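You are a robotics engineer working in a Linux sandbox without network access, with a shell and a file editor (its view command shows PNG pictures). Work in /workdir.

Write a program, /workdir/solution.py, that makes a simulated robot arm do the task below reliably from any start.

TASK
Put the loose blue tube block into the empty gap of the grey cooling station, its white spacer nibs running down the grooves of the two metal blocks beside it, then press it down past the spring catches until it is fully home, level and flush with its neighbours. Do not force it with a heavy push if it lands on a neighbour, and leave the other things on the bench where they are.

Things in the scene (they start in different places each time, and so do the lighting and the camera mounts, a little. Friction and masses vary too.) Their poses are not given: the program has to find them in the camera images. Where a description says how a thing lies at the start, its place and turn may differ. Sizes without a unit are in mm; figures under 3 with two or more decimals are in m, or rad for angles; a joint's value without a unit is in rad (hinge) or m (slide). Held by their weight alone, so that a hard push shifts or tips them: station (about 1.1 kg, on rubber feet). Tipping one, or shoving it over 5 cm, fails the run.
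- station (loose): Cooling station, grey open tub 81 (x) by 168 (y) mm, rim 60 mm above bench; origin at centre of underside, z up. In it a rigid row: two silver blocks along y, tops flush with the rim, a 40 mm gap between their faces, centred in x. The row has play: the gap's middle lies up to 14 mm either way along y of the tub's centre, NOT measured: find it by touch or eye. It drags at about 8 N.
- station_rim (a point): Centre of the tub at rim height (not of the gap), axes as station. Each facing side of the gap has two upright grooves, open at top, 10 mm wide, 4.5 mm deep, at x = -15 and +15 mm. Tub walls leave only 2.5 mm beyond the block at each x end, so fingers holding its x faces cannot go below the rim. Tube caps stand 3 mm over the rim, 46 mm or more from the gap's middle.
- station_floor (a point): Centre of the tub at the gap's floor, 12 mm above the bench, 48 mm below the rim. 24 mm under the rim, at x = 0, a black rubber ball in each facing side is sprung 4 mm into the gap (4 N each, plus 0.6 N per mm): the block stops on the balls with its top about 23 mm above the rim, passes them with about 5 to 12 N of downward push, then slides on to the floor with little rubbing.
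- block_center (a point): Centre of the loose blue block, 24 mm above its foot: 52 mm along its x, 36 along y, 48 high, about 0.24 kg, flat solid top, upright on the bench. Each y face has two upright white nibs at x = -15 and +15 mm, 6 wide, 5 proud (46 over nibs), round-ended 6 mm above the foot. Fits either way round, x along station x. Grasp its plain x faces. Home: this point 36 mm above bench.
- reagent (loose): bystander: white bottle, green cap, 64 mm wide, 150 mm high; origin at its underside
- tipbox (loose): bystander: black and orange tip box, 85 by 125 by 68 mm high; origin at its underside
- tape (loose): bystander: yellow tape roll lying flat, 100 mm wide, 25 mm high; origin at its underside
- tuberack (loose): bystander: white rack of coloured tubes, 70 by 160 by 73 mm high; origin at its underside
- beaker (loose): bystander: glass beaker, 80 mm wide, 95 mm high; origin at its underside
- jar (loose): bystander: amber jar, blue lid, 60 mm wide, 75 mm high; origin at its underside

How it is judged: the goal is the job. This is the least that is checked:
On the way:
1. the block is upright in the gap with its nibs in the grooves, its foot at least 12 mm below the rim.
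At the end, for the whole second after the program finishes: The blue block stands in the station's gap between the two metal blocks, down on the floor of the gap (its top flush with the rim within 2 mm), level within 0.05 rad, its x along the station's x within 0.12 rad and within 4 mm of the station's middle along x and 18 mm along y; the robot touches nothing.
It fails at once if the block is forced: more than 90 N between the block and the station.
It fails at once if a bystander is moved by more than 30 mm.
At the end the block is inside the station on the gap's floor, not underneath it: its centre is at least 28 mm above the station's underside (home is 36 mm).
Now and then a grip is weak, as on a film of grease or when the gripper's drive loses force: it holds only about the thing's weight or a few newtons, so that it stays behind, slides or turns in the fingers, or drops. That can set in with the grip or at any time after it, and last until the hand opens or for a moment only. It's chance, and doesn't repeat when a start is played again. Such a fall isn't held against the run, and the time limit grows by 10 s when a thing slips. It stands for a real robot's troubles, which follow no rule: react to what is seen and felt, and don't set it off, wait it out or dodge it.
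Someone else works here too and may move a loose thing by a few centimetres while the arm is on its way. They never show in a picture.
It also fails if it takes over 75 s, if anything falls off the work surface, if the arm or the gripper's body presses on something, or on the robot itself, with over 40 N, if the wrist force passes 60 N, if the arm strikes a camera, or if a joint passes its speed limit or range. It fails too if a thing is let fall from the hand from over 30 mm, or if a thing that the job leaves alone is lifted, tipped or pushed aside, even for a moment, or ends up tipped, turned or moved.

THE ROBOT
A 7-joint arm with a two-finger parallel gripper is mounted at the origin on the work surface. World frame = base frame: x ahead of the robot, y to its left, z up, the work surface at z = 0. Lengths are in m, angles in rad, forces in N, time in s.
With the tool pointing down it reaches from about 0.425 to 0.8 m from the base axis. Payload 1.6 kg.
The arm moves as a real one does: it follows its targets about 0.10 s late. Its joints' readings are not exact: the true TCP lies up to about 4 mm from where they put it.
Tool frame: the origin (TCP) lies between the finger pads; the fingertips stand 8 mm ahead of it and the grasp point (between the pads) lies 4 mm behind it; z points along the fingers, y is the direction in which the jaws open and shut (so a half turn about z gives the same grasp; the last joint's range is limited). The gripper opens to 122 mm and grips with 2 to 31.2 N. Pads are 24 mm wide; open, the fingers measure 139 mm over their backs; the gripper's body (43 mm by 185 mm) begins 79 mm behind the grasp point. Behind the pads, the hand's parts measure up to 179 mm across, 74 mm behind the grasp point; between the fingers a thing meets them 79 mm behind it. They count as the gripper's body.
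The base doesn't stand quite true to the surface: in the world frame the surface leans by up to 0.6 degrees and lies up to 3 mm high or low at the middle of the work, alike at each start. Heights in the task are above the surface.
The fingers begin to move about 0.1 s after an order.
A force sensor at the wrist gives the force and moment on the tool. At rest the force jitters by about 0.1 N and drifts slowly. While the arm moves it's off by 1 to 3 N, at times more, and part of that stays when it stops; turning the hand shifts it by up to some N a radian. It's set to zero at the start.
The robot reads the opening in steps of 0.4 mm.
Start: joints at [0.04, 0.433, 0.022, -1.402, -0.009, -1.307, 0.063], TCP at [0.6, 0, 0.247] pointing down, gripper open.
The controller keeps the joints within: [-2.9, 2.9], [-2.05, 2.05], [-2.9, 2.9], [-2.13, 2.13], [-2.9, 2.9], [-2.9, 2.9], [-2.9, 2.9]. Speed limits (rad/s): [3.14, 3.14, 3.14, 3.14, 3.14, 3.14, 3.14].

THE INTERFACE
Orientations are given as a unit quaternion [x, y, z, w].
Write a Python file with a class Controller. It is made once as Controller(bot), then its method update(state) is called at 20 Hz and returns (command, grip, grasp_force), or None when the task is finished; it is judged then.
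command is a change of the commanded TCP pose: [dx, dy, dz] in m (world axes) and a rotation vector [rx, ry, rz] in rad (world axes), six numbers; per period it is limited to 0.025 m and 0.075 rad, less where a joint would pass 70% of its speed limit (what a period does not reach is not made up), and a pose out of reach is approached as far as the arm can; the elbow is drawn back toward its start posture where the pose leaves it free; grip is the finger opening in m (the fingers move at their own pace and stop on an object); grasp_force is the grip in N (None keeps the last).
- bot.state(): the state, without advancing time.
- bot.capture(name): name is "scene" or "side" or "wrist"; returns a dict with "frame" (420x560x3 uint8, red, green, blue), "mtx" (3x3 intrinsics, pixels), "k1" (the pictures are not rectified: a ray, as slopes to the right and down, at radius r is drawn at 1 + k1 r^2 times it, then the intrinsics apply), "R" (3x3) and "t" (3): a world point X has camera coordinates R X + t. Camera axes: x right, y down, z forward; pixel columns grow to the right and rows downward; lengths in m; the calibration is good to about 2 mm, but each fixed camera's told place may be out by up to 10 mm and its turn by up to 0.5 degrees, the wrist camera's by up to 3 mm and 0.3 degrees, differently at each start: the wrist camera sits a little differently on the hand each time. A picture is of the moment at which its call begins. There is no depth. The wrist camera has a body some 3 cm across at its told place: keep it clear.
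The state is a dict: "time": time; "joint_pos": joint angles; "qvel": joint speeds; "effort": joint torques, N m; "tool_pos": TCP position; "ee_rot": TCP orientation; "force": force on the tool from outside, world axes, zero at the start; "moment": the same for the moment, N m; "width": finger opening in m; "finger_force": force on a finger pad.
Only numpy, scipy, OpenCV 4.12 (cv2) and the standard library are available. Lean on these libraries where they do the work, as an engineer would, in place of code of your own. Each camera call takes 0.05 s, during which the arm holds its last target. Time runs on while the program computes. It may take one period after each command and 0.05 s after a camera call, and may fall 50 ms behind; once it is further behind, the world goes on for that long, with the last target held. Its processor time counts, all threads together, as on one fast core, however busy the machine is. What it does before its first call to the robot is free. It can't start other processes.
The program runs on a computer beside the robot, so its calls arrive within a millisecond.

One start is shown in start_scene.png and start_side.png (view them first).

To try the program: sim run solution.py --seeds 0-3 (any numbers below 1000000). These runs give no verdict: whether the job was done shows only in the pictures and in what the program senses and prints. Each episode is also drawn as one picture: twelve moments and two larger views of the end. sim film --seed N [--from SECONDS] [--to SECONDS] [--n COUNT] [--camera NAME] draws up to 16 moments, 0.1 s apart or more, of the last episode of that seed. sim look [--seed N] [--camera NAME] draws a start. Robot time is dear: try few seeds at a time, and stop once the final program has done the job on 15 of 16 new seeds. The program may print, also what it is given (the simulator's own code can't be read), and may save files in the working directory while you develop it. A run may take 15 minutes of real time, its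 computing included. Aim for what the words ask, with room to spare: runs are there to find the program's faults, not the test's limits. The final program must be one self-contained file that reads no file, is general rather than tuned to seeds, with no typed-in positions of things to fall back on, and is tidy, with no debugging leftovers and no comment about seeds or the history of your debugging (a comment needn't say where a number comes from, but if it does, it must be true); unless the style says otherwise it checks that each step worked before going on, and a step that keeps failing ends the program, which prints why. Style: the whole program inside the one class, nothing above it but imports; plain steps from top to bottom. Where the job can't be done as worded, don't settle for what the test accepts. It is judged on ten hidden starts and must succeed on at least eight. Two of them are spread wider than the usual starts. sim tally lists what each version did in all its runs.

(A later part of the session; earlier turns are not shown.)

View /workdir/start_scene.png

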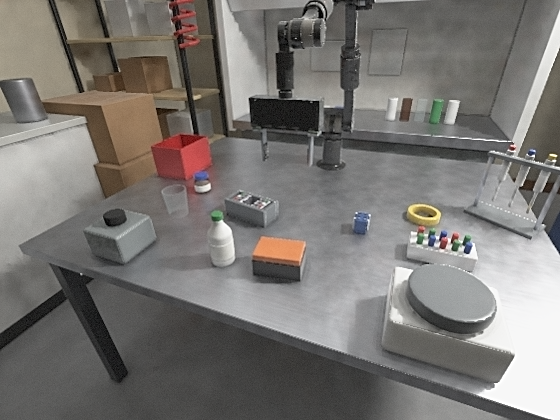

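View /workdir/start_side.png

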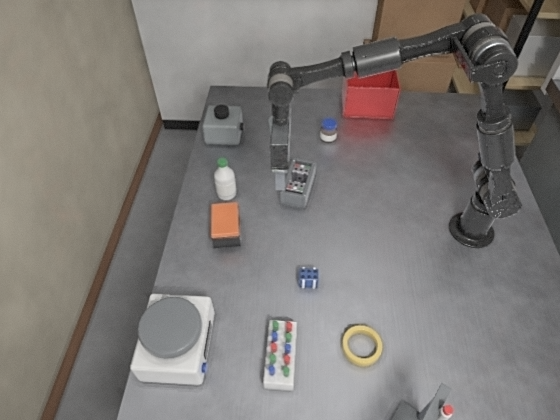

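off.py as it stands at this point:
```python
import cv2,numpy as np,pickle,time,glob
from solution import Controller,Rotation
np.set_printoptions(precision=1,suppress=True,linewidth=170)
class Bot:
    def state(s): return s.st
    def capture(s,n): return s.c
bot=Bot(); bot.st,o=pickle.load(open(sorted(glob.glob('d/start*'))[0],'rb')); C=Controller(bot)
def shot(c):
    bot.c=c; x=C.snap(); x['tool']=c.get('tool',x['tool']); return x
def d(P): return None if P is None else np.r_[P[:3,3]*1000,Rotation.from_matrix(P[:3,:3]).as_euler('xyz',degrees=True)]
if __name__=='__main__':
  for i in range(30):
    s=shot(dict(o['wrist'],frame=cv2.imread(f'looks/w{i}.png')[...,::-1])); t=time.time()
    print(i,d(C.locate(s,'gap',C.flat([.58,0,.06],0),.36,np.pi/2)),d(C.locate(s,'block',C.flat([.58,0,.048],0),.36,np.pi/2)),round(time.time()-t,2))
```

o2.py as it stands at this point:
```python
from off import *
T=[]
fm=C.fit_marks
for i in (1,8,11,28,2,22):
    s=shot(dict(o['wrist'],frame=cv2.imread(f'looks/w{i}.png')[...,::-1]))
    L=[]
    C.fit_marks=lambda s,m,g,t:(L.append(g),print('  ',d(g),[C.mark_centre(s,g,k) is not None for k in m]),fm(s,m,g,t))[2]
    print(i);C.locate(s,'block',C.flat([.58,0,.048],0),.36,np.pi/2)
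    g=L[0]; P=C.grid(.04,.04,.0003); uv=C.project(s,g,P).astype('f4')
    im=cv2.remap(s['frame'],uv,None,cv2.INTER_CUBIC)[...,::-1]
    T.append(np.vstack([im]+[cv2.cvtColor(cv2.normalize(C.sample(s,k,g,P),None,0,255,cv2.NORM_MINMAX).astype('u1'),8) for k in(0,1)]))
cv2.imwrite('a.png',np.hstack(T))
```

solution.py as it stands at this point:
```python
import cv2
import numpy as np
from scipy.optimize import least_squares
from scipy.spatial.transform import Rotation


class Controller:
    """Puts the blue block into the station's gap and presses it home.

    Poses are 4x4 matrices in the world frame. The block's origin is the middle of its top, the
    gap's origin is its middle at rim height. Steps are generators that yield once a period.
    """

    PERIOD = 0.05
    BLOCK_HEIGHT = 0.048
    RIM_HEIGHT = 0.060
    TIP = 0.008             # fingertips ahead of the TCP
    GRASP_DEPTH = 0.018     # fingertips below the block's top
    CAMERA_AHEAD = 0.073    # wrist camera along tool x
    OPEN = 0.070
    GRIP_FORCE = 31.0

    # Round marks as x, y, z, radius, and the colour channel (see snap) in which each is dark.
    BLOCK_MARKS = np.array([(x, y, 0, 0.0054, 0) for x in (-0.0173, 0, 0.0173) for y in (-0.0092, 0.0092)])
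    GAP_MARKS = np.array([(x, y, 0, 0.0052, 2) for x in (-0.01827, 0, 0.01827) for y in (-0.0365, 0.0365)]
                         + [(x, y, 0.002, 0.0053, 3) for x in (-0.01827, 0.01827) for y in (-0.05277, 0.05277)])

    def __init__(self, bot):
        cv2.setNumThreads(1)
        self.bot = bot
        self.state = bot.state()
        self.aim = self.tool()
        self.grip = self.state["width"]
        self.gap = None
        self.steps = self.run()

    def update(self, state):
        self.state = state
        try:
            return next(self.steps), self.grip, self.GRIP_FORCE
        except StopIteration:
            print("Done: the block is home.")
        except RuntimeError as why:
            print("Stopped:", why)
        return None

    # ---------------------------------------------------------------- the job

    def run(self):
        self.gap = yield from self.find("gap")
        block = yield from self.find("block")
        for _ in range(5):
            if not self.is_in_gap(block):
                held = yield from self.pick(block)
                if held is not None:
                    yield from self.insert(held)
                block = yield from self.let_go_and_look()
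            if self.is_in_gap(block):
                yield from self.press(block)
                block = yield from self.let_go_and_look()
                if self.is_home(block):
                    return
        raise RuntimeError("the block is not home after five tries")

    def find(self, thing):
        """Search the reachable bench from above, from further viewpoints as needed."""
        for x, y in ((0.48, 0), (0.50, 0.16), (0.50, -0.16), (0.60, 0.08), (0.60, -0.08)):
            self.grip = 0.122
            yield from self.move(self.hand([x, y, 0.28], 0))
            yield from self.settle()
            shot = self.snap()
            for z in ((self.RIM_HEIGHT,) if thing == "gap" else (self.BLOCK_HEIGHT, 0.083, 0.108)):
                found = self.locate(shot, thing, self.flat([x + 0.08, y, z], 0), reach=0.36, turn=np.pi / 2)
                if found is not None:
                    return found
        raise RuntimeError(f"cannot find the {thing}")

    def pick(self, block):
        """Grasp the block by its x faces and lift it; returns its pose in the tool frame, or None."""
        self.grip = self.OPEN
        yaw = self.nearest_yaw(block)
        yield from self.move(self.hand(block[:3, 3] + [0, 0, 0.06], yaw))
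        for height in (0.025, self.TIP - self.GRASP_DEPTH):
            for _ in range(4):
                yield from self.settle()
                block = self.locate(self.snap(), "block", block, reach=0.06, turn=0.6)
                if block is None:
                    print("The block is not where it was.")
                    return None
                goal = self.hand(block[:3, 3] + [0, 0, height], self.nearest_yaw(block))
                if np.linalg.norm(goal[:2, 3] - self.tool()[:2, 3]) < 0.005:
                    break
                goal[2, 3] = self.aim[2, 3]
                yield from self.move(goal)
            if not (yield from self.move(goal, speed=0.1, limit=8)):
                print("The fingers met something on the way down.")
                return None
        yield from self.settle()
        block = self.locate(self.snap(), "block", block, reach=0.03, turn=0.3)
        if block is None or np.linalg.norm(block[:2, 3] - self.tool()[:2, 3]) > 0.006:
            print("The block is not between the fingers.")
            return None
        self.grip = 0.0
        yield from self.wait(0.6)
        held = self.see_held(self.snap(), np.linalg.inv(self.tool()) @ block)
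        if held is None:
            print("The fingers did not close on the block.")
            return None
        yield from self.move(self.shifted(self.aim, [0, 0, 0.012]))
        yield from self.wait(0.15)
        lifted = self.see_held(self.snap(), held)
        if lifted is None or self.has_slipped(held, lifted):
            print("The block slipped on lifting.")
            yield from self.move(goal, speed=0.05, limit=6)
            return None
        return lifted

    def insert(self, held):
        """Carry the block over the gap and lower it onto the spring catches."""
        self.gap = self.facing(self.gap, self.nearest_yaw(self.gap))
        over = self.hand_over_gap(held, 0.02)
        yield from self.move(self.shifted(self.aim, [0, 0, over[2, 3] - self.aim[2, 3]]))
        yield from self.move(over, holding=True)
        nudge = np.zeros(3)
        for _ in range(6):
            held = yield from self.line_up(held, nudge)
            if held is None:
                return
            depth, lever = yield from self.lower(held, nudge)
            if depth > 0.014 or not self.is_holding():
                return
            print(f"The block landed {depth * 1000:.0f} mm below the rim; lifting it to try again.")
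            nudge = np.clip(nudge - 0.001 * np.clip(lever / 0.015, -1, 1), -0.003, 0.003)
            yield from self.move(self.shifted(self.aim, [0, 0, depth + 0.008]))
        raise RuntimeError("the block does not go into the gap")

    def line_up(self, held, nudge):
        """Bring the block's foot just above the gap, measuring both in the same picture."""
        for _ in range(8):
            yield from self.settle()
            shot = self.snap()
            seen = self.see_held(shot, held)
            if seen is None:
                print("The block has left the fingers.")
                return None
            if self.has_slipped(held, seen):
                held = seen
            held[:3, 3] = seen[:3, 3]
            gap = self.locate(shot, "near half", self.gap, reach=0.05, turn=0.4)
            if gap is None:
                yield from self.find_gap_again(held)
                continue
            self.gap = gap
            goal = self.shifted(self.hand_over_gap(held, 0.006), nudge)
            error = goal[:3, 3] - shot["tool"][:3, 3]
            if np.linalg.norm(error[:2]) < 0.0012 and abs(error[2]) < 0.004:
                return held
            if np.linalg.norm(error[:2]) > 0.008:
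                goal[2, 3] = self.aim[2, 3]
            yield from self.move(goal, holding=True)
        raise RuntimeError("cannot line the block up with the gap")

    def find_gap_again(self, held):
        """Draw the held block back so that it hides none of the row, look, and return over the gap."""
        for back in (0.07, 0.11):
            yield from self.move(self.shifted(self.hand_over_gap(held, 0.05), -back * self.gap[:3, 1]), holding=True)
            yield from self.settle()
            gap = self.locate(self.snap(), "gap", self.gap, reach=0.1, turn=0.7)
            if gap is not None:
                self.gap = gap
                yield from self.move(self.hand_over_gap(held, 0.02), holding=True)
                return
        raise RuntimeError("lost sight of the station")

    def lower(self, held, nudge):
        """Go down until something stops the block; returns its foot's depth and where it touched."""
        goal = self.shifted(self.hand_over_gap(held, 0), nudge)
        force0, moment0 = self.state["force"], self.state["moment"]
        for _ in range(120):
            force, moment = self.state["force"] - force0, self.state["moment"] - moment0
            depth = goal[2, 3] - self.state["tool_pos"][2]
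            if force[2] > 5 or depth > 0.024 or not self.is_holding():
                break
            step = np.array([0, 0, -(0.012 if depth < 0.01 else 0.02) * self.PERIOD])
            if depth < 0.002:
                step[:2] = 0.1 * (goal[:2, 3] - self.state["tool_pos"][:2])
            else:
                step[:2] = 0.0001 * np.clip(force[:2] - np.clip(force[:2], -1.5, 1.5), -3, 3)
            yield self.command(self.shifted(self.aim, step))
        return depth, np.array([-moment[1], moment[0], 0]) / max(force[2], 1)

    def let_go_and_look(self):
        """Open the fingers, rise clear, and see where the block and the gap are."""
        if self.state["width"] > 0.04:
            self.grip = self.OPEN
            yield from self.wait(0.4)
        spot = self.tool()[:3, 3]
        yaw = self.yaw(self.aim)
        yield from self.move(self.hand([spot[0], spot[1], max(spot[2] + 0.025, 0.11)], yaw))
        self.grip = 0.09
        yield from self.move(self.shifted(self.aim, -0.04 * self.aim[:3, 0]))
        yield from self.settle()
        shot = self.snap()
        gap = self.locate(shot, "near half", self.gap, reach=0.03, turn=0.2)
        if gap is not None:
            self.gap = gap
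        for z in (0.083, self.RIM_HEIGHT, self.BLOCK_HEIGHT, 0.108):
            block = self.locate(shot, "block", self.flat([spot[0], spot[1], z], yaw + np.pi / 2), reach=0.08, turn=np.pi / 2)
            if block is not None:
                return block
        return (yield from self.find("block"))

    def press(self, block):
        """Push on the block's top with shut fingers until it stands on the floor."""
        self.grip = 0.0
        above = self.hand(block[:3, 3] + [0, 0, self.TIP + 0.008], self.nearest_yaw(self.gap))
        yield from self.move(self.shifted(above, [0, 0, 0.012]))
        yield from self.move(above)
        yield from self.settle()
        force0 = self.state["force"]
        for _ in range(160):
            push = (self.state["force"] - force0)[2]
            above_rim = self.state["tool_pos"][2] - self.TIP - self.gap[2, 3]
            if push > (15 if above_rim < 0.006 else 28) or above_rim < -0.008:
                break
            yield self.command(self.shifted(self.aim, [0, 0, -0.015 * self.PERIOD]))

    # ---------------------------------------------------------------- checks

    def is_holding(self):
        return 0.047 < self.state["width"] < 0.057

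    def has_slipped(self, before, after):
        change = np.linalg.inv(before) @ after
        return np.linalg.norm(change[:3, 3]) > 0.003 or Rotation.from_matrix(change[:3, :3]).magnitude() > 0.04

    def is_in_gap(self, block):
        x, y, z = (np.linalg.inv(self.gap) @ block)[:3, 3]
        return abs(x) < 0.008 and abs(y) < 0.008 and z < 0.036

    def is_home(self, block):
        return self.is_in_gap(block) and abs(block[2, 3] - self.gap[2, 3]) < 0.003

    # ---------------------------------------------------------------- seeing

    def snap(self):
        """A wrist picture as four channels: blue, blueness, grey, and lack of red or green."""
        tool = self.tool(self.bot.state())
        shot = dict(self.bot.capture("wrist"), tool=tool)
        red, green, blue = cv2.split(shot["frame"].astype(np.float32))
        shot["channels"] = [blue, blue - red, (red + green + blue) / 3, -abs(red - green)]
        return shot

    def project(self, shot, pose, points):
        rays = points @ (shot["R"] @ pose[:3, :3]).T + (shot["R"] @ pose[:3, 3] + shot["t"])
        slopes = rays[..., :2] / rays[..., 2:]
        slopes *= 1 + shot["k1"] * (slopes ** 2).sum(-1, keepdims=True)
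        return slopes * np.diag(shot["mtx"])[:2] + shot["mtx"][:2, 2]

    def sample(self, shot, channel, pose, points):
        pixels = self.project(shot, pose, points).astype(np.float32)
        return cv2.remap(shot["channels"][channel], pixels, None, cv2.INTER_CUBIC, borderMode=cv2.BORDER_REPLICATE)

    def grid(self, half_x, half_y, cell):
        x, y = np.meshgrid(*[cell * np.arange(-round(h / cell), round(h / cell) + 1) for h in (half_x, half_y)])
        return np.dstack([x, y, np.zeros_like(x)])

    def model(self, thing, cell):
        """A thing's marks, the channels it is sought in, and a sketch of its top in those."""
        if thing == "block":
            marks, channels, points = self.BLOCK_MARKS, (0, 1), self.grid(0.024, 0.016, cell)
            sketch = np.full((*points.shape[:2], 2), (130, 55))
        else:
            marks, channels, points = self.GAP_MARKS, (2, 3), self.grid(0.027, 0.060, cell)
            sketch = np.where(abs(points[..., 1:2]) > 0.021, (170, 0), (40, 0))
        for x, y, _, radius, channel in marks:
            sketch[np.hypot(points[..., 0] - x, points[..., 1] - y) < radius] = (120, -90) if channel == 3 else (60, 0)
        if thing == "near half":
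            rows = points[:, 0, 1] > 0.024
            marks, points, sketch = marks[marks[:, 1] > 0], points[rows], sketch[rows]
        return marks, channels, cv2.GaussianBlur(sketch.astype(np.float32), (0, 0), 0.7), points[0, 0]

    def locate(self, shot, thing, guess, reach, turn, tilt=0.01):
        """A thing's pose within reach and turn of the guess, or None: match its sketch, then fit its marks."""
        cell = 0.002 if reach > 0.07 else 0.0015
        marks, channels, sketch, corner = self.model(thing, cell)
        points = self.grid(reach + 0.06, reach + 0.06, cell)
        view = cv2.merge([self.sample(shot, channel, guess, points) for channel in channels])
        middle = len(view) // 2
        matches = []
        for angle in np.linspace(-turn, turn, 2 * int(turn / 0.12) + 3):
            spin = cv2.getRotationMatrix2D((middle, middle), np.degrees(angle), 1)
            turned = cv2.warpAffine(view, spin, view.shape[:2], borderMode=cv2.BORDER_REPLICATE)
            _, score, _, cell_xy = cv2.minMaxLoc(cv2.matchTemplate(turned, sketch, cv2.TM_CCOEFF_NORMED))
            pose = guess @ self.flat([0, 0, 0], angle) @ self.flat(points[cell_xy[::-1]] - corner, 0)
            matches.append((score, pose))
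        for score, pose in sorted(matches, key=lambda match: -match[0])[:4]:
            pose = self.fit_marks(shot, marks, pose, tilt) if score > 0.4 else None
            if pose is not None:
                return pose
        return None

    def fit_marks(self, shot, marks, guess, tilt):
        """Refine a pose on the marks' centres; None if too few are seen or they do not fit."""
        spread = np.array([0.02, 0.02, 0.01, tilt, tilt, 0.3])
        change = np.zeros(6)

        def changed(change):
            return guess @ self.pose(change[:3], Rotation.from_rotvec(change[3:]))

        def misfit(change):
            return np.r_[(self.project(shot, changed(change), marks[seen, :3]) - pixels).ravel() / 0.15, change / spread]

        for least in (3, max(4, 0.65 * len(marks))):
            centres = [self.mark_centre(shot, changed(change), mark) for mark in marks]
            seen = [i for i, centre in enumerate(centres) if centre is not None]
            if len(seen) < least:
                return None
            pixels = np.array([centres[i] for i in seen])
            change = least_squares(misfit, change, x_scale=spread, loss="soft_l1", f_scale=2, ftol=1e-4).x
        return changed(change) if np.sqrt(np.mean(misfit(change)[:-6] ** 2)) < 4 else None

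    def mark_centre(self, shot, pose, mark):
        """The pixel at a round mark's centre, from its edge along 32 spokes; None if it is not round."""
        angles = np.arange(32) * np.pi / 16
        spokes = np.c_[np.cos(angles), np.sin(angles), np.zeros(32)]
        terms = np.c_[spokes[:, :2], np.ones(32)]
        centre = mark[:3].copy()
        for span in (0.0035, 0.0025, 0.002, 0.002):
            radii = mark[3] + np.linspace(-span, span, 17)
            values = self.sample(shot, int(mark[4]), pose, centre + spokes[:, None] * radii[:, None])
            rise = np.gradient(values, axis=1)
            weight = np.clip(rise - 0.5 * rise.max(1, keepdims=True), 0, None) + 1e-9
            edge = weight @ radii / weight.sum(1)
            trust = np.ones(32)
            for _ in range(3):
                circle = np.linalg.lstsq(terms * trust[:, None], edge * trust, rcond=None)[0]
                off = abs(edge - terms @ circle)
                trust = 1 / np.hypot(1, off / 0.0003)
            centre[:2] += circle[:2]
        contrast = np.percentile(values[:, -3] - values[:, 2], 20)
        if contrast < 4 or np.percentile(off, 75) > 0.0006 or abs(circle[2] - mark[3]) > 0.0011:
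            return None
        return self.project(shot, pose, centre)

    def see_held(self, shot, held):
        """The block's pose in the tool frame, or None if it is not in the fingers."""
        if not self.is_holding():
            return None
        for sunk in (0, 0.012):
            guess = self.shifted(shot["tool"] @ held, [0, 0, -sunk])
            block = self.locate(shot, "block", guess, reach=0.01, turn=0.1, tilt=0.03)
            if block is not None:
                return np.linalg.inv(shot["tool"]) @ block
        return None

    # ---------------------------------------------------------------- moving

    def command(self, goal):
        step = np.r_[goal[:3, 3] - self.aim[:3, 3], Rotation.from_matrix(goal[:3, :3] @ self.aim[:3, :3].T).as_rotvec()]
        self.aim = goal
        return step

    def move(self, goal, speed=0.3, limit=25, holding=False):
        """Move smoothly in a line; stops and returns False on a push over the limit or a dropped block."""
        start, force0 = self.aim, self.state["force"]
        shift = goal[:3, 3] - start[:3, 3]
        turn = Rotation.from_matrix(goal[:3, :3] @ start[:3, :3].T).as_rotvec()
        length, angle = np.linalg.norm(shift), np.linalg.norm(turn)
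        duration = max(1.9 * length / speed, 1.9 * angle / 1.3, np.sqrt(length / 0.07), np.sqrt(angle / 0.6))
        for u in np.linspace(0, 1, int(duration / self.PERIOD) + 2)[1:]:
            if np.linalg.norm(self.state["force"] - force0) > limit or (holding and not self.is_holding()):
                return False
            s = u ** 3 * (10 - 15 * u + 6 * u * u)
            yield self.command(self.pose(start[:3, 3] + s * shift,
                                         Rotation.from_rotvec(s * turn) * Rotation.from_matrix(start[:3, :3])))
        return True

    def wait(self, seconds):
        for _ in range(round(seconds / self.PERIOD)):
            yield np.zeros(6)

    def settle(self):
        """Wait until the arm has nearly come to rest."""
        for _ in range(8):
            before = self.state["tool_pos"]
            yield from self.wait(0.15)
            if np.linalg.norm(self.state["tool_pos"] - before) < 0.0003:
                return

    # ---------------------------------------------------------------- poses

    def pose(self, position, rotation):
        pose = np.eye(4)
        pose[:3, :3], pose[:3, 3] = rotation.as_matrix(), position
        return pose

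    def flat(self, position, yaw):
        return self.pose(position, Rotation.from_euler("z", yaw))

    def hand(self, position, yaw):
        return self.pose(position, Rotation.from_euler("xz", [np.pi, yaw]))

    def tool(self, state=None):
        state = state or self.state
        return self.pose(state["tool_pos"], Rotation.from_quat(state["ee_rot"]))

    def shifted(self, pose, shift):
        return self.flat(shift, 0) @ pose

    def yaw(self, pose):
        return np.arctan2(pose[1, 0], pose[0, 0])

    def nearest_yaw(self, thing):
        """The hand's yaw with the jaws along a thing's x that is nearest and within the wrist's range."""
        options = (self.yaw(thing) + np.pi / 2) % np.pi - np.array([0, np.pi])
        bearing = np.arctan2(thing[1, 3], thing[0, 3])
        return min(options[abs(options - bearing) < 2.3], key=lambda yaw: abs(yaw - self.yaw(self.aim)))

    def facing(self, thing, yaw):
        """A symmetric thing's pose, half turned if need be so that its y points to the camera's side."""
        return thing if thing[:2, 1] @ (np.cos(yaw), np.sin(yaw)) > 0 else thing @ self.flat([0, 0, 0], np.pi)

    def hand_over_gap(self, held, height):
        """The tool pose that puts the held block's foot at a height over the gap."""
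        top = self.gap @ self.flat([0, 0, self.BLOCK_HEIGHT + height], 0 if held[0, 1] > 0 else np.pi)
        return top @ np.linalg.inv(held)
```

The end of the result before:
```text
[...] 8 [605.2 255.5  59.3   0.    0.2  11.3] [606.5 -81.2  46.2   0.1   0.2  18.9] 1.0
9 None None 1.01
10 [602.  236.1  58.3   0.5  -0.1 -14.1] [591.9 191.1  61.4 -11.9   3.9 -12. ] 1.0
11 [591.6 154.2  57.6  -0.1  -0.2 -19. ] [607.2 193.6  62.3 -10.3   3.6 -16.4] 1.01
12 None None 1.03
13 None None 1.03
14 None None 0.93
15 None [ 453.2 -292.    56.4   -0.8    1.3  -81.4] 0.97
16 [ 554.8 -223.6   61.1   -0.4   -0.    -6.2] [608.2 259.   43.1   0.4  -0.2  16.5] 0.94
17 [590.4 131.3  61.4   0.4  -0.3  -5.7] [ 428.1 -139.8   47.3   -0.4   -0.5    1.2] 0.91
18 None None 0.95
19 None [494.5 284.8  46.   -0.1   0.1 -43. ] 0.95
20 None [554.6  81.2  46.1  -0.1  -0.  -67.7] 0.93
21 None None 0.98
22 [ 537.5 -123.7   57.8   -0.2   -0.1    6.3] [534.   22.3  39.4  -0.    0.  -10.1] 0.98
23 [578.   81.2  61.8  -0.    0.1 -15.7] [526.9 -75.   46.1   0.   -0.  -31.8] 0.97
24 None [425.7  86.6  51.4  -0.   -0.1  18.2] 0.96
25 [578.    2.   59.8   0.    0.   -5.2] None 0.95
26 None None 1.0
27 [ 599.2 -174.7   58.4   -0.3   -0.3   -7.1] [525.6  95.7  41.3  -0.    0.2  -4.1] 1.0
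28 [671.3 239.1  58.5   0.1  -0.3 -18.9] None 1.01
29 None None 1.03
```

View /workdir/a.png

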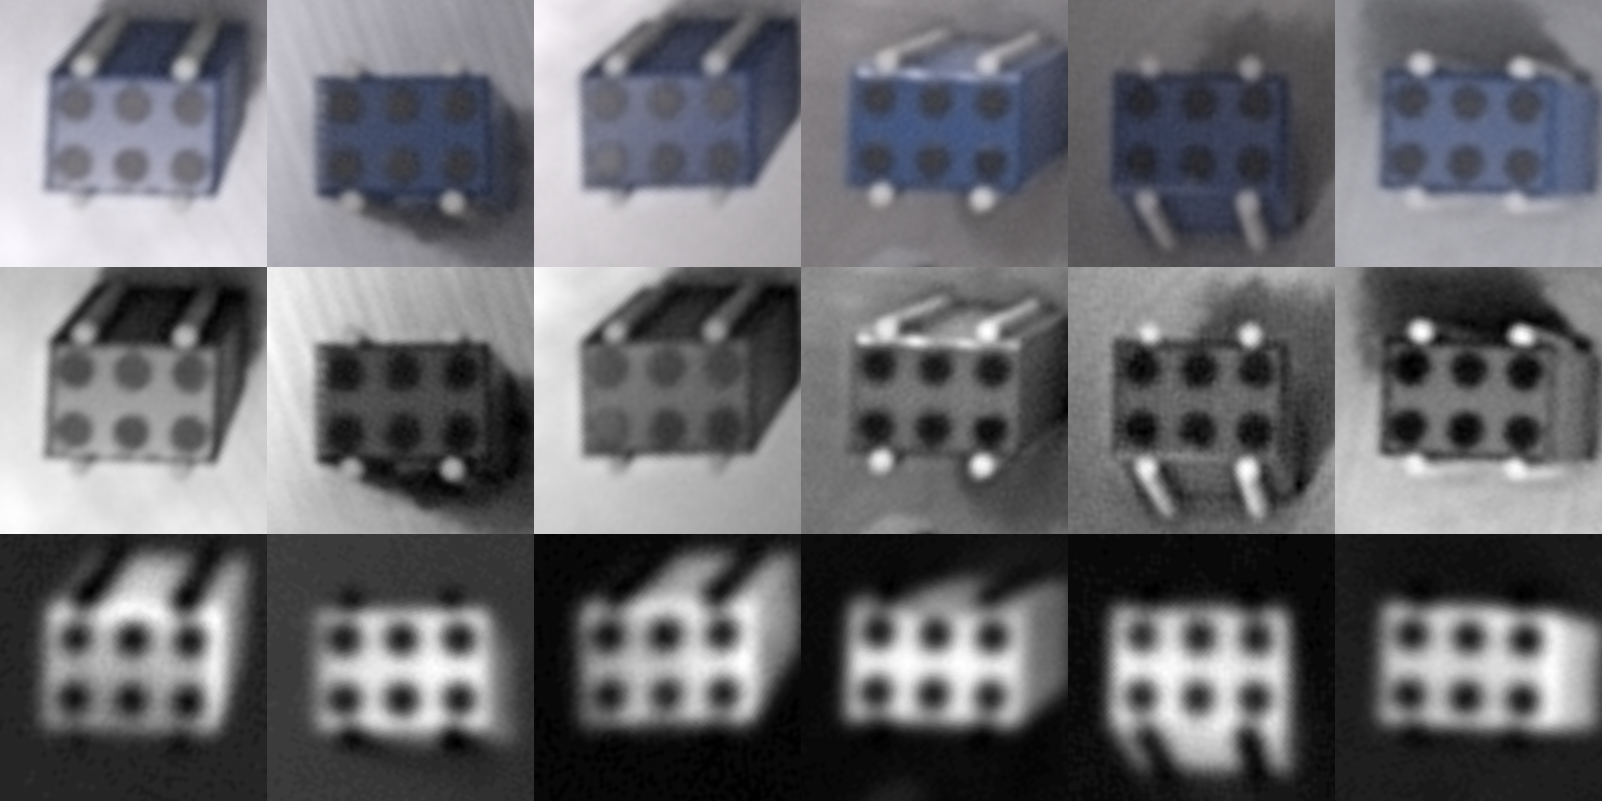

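```bash
cd /workdir; python3 - <<'E'
s=open('solution.py').read()
s=s.replace("(0, 1), self.grid(0.024, 0.016, cell)","(1,), self.grid(0.028, 0.020, cell)").replace("np.full((*points.shape[:2], 2), (130, 55))","np.where((abs(points[..., :2]) < (0.026, 0.018)).all(-1, keepdims=True), 120, 70)")
s=s.replace("(120, -90) if channel == 3 else (60, 0)","((120, -90) if channel == 3 else (60, 0))[:len(channels)]")
s=s.replace("0.0054, 0)","0.0054, 1)")
s=s.replace("misfit(change)[:-6] ** 2)) < 4","misfit(change) ** 2)) < 3")
s=s.replace("(0.0035, 0.0025, 0.002, 0.002)","(0.003, 0.0025, 0.002, 0.002)")
open('solution.py','w').write(s)
E
python3 off.py
```

```text
0 None [537.7 -35.6  32.7   0.3   0.6   1.3] 0.7
1 [ 580.8 -156.4   59.4    0.1   -0.1   18. ] [499.6  96.7  39.2  -0.7   0.1  33.9] 0.66
2 [581.8 177.2  58.4   0.2  -0.1 -16.7] [540.3 -58.5  33.6   0.5   0.1 -43.9] 0.68
3 [ 548.7 -139.9   60.     0.     0.     3.3] [520.9 203.   35.4  -0.5  -0.3  59. ] 0.7
4 [610.  230.8  57.    0.4  -0.1 -16.8] [ 564.6 -185.1   30.3   -0.1    0.8   56.7] 0.68
5 [455.  -85.2  57.9   0.1  -0.1  -8.9] [498.8 105.4  31.6  -0.8   0.2  33. ] 0.67
6 [609.2  32.5  61.9   0.1  -0.2  -5. ] None 0.67
7 [492.8 -47.8  60.3  -0.   -0.1 -10.9] [431.6 144.8  31.3  -0.    1.4 -23.9] 0.66
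8 [605.2 255.4  59.4   0.    0.2  11.3] [604.2 -84.6  34.2   0.3   0.2  18.8] 0.65
9 None None 0.64
10 [601.9 236.1  58.2   0.5  -0.1 -14.1] None 0.65
11 [591.6 154.2  57.6  -0.1  -0.2 -19. ] None 0.65
12 None None 0.66
13 None None 0.66
14 None None 0.66
15 None [ 437.9 -312.6   33.5    1.    -0.2  -80.3] 0.64
16 [ 554.8 -223.6   61.1   -0.4    0.    -6.2] None 0.65
17 [590.4 131.3  61.4   0.4  -0.3  -5.7] [ 416.4 -146.4   31.     0.5    0.8    0.9] 0.65
18 None None 0.64
19 None [487.4 295.7  32.2  -0.2   0.9 -42.9] 0.63
20 None [550.3  83.3  34.2   0.5   0.4 -67.9] 0.62
21 None None 0.62
22 [ 537.5 -123.7   57.8   -0.2   -0.1    6.3] [532.7  22.5  35.2   0.    0.6 -10. ] 0.62
23 [578.   81.2  61.7  -0.    0.1 -15.7] None 0.64
24 None [411.7  91.4  31.9  -0.7   0.5  18.8] 0.65
25 [578.    2.   59.9   0.    0.   -5.2] None 0.66
26 None None 0.69
27 [ 599.3 -174.7   58.5   -0.3   -0.2   -7.1] [522.4  97.9  32.6  -0.6   0.6  -4.1] 0.67
28 [671.3 239.1  58.5   0.1  -0.3 -18.9] None 0.66
29 None [ 442.8 -325.    33.7   -1.4    0.4   86.8] 0.67
```

```bash
cd /workdir; python3 - <<'E'
s=open('solution.py').read()
s=s.replace("0.0054, 1)","0.0054, 0)")
s=s.replace("            rise = np.gradient(values, axis=1)","            rise = np.gradient(np.minimum(values, np.percentile(values[:, -2], 60)), axis=1)")
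s=s.replace('''    def locate(self, shot, thing, guess, reach, turn, tilt=0.01):
        """A thing's pose within reach and turn of the guess, or None: match its sketch, then fit its marks."""
''','''    def match(self, shot, thing, guess, reach, turn):
        """Score and rough pose of the best match of a thing's sketch within reach and turn of the guess."""
''')
s=s.replace("        marks, channels, sketch, corner = self.model(thing, cell)","        channels, sketch, corner = self.sketch(thing, cell)")
a=s.index("        for score, pose in sorted(matches"); b=s.index("        spread = np.array")
s=s[:a]+'''        return max(matches, key=lambda match: match[0])

    def locate(self, shot, thing, guess, reach, turn, tilt=0.01):
        """A thing's exact pose, fitted to its marks' centres; None if too few are seen or they do not fit."""
        score, guess = self.match(shot, thing, guess, reach, turn)
        if score < 0.4:
            return None
        marks = self.MARKS[thing]
'''+s[b:]
a=s.index("    BLOCK_MARKS ="); b=s.index("    def __init__")
s=s[:a]+'''    DISCS = [(x, y, 0, 0.0054, 0) for x in (-0.0173, 0, 0.0173) for y in (-0.0092, 0.0092)]
    HOLES = [(x, y, 0, 0.0052, 2) for y in (0.0365, -0.0365) for x in (-0.01827, 0, 0.01827)]
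    CAPS = [(x, y, 0.002, 0.0053, 3) for y in (0.05277, -0.05277) for x in (-0.01827, 0.01827)]
    MARKS = {"block": np.array(DISCS), "gap": np.array(HOLES + CAPS), "near half": np.array(HOLES[:3] + CAPS[:2])}

'''+s[b:]
a=s.index("    def model("); b=s.index("    def match(")
s=s[:a]+'''    def sketch(self, thing, cell):
        """The channels a thing is sought in, a sketch of its top in those, and where the sketch begins."""
        if thing == "block":
            channels, points = [1], self.grid(0.028, 0.020, cell)
            sketch = np.where((abs(points[..., :2]) < (0.026, 0.018)).all(-1, keepdims=True), 120, 60)
        else:
            channels, points = [2, 3], self.grid(0.027, 0.060, cell)
            if thing == "near half":
                points = points[points[:, 0, 1] > 0.024]
            sketch = np.where(abs(points[..., 1:2]) > 0.021, (170, 0), (40, 0))
        for x, y, _, radius, channel in self.MARKS[thing]:
            shade = (120, -90) if channel == 3 else (60, 0)
            sketch[np.hypot(points[..., 0] - x, points[..., 1] - y) < radius] = shade[:len(channels)]
        return channels, cv2.GaussianBlur(sketch.astype(np.float32), (0, 0), 0.9), points[0, 0]

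'''+s[b:]
open('solution.py','w').write(s)
E
cat > o3.py <<'E'
from off import *
for i in range(30):
    s=shot(dict(o['wrist'],frame=cv2.imread(f'looks/w{i}.png')[...,::-1]))
    a,A=C.match(s,'gap',C.flat([.58,0,.06],0),.36,np.pi/2); b,B=C.match(s,'block',C.flat([.58,0,.048],0),.36,np.pi/2)
    print(i,'%.2f %.2f'%(a,b),d(B),d(C.locate(s,'block',B,.02,.1)))
l,cs=pickle.load(open('d/p1.pkl','rb'))
for i in (7,8,9): print(d(C.locate(shot(cs[i][1]),'block',C.flat([.53,.21,.048],1),.05,.5,.03)))
for i in (1,2,3,4,5,6):
  for t,y in (('gap',0),('near half',0),('near half',np.pi)): print(i,t,d(C.locate(shot(cs[i][1]),t,C.flat([.55,-.14,.06],y),.05,.5)))
E
python3 o3.py
```

```text
0 0.80 1.00 [816. 354.  48.   0.   0. -90.] None
1 0.81 0.54 [502.7  84.1  48.    0.    0.  -51.4] [512.1  93.8  41.    0.5   0.6 -57. ]
2 0.84 0.82 [546.1 -56.6  48.    0.    0.  -45. ] [542.3 -57.6  39.6   0.1   0.1 -43.8]
3 0.82 0.68 [526.4 196.7  48.    0.    0.   57.9] [524.9 196.7  46.4   0.1  -0.5  59. ]
4 0.84 0.85 [ 569.2 -175.1   48.     0.     0.    57.9] [ 569.3 -176.9   45.8    0.2   -0.6   56.4]
5 0.84 1.00 [903.1 287.4  48.    0.    0.  -19.3] None
6 0.90 1.00 [ 820. -326.   48.    0.    0.  -90.] None
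7 0.84 0.75 [442.  137.5  48.    0.    0.  -25.7] [440.9 139.1  46.   -0.1   0.4 -23.9]
8 0.85 0.87 [606.5 -81.8  48.    0.    0.   19.3] [606.4 -81.5  45.2   0.1   0.1  18.9]
9 0.73 1.00 [842.7 308.6  48.    0.    0.  -19.3] None
10 0.85 0.53 [ 529.1 -272.7   48.     0.     0.   -32.1] None
11 0.87 1.00 [913.8 287.9  48.    0.    0.  -19.3] None
12 0.79 0.57 [419.5 186.8  48.    0.    0.  -38.6] None
13 0.80 1.00 [ 864.3 -273.5   48.     0.     0.   -70.7] None
14 0.78 0.53 [502.5 196.6  48.    0.    0.  -51.4] None
15 0.84 0.79 [ 448.6 -298.6   48.     0.     0.   -83.6] [ 448.3 -298.1   49.4   -1.     1.5  -81.8]
16 0.80 1.00 [1045.8  279.3   48.     0.     0.   -12.9] None
17 0.84 0.78 [ 428. -138.   48.    0.    0.    0.] [ 428.3 -139.7   47.6   -0.3   -0.5    1.2]
18 0.83 0.53 [230.3  75.6  48.    0.    0.   -6.4] None
19 0.78 1.00 [924.2 294.8  48.    0.    0.   77.1] None
20 0.82 0.86 [555.2  79.1  48.    0.    0.  -64.3] [554.6  81.1  46.3   0.    0.  -67.8]
21 0.85 0.58 [ 495.7 -198.8   48.     0.     0.    51.4] None
22 0.85 0.73 [537.8  21.9  48.    0.    0.  -12.9] [534.2  22.3  40.1  -0.    0.  -10.1]
23 0.85 1.00 [808.3 -83.3  48.    0.    0.  -77.1] None
24 0.83 1.00 [940.  283.   48.    0.    0.   77.1] None
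25 0.87 0.62 [ 396.2 -172.5   48.     0.     0.    45. ] None
26 0.82 0.61 [ 469.3 -116.4   48.     0.     0.    51.4] None
27 0.86 0.82 [528.2  94.4  48.    0.    0.   -6.4] [525.4  95.8  40.8   0.    0.1  -4.1]
28 0.83 1.00 [822. 378.  48.   0.   0. -90.] None
29 0.82 0.67 [ 452.3 -311.7   48.     0.     0.    83.6] [ 453.2 -310.1   49.9    0.1   -0.1   86. ]
[514.2 214.9  48.1  -0.8  -0.3  59. ]
[514.5 214.9  50.6  -0.7  -0.5  58.8]
[513.8 216.1  49.6   0.4  -0.4  58.9]
1 gap [ 550.1 -138.2   61.2    0.2   -0.     3.2]
1 near half [ 549.9 -138.1   61.2   -0.1   -0.1    3.1]
1 near half [ 549.9 -138.3   60.6   -0.2    0.  -176.7]
2 gap [ 550.3 -140.5   61.2   -0.2    0.1    3.3]
2 near half [ 550.3 -140.5   61.2   -0.     0.1    3.3]
2 near half [ 550.2 -140.8   60.9    0.1    0.1 -176.6]
3 gap [ 550.5 -139.6   62.    -0.    -0.1    3.3]
3 near half [ 550.5 -139.5   61.9   -0.     0.     3.3]
3 near half [ 550.5 -139.7   61.8   -0.1    0.2 -176.7]
4 gap [ 550.4 -140.2   62.1   -0.1    0.     3.3]
4 near half [ 550.4 -140.2   62.3   -0.2    0.1    3.2]
4 near half [ 550.4 -140.5   61.8   -0.1   -0.  -176.7]
5 gap [ 550.4 -138.    62.1    0.3    0.     3.3]
5 near half [ 550.3 -138.    62.4   -0.1   -0.2    3.2]
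5 near half [ 550.3 -138.1   62.1   -0.5    0.  -176.7]
6 gap [ 551.6 -137.8   62.     0.1    0.     3.3]
6 near half [ 551.6 -137.8   61.9    0.     0.     3.3]
6 near half [ 551.7 -137.8   61.8    0.     0.  -176.7]
```

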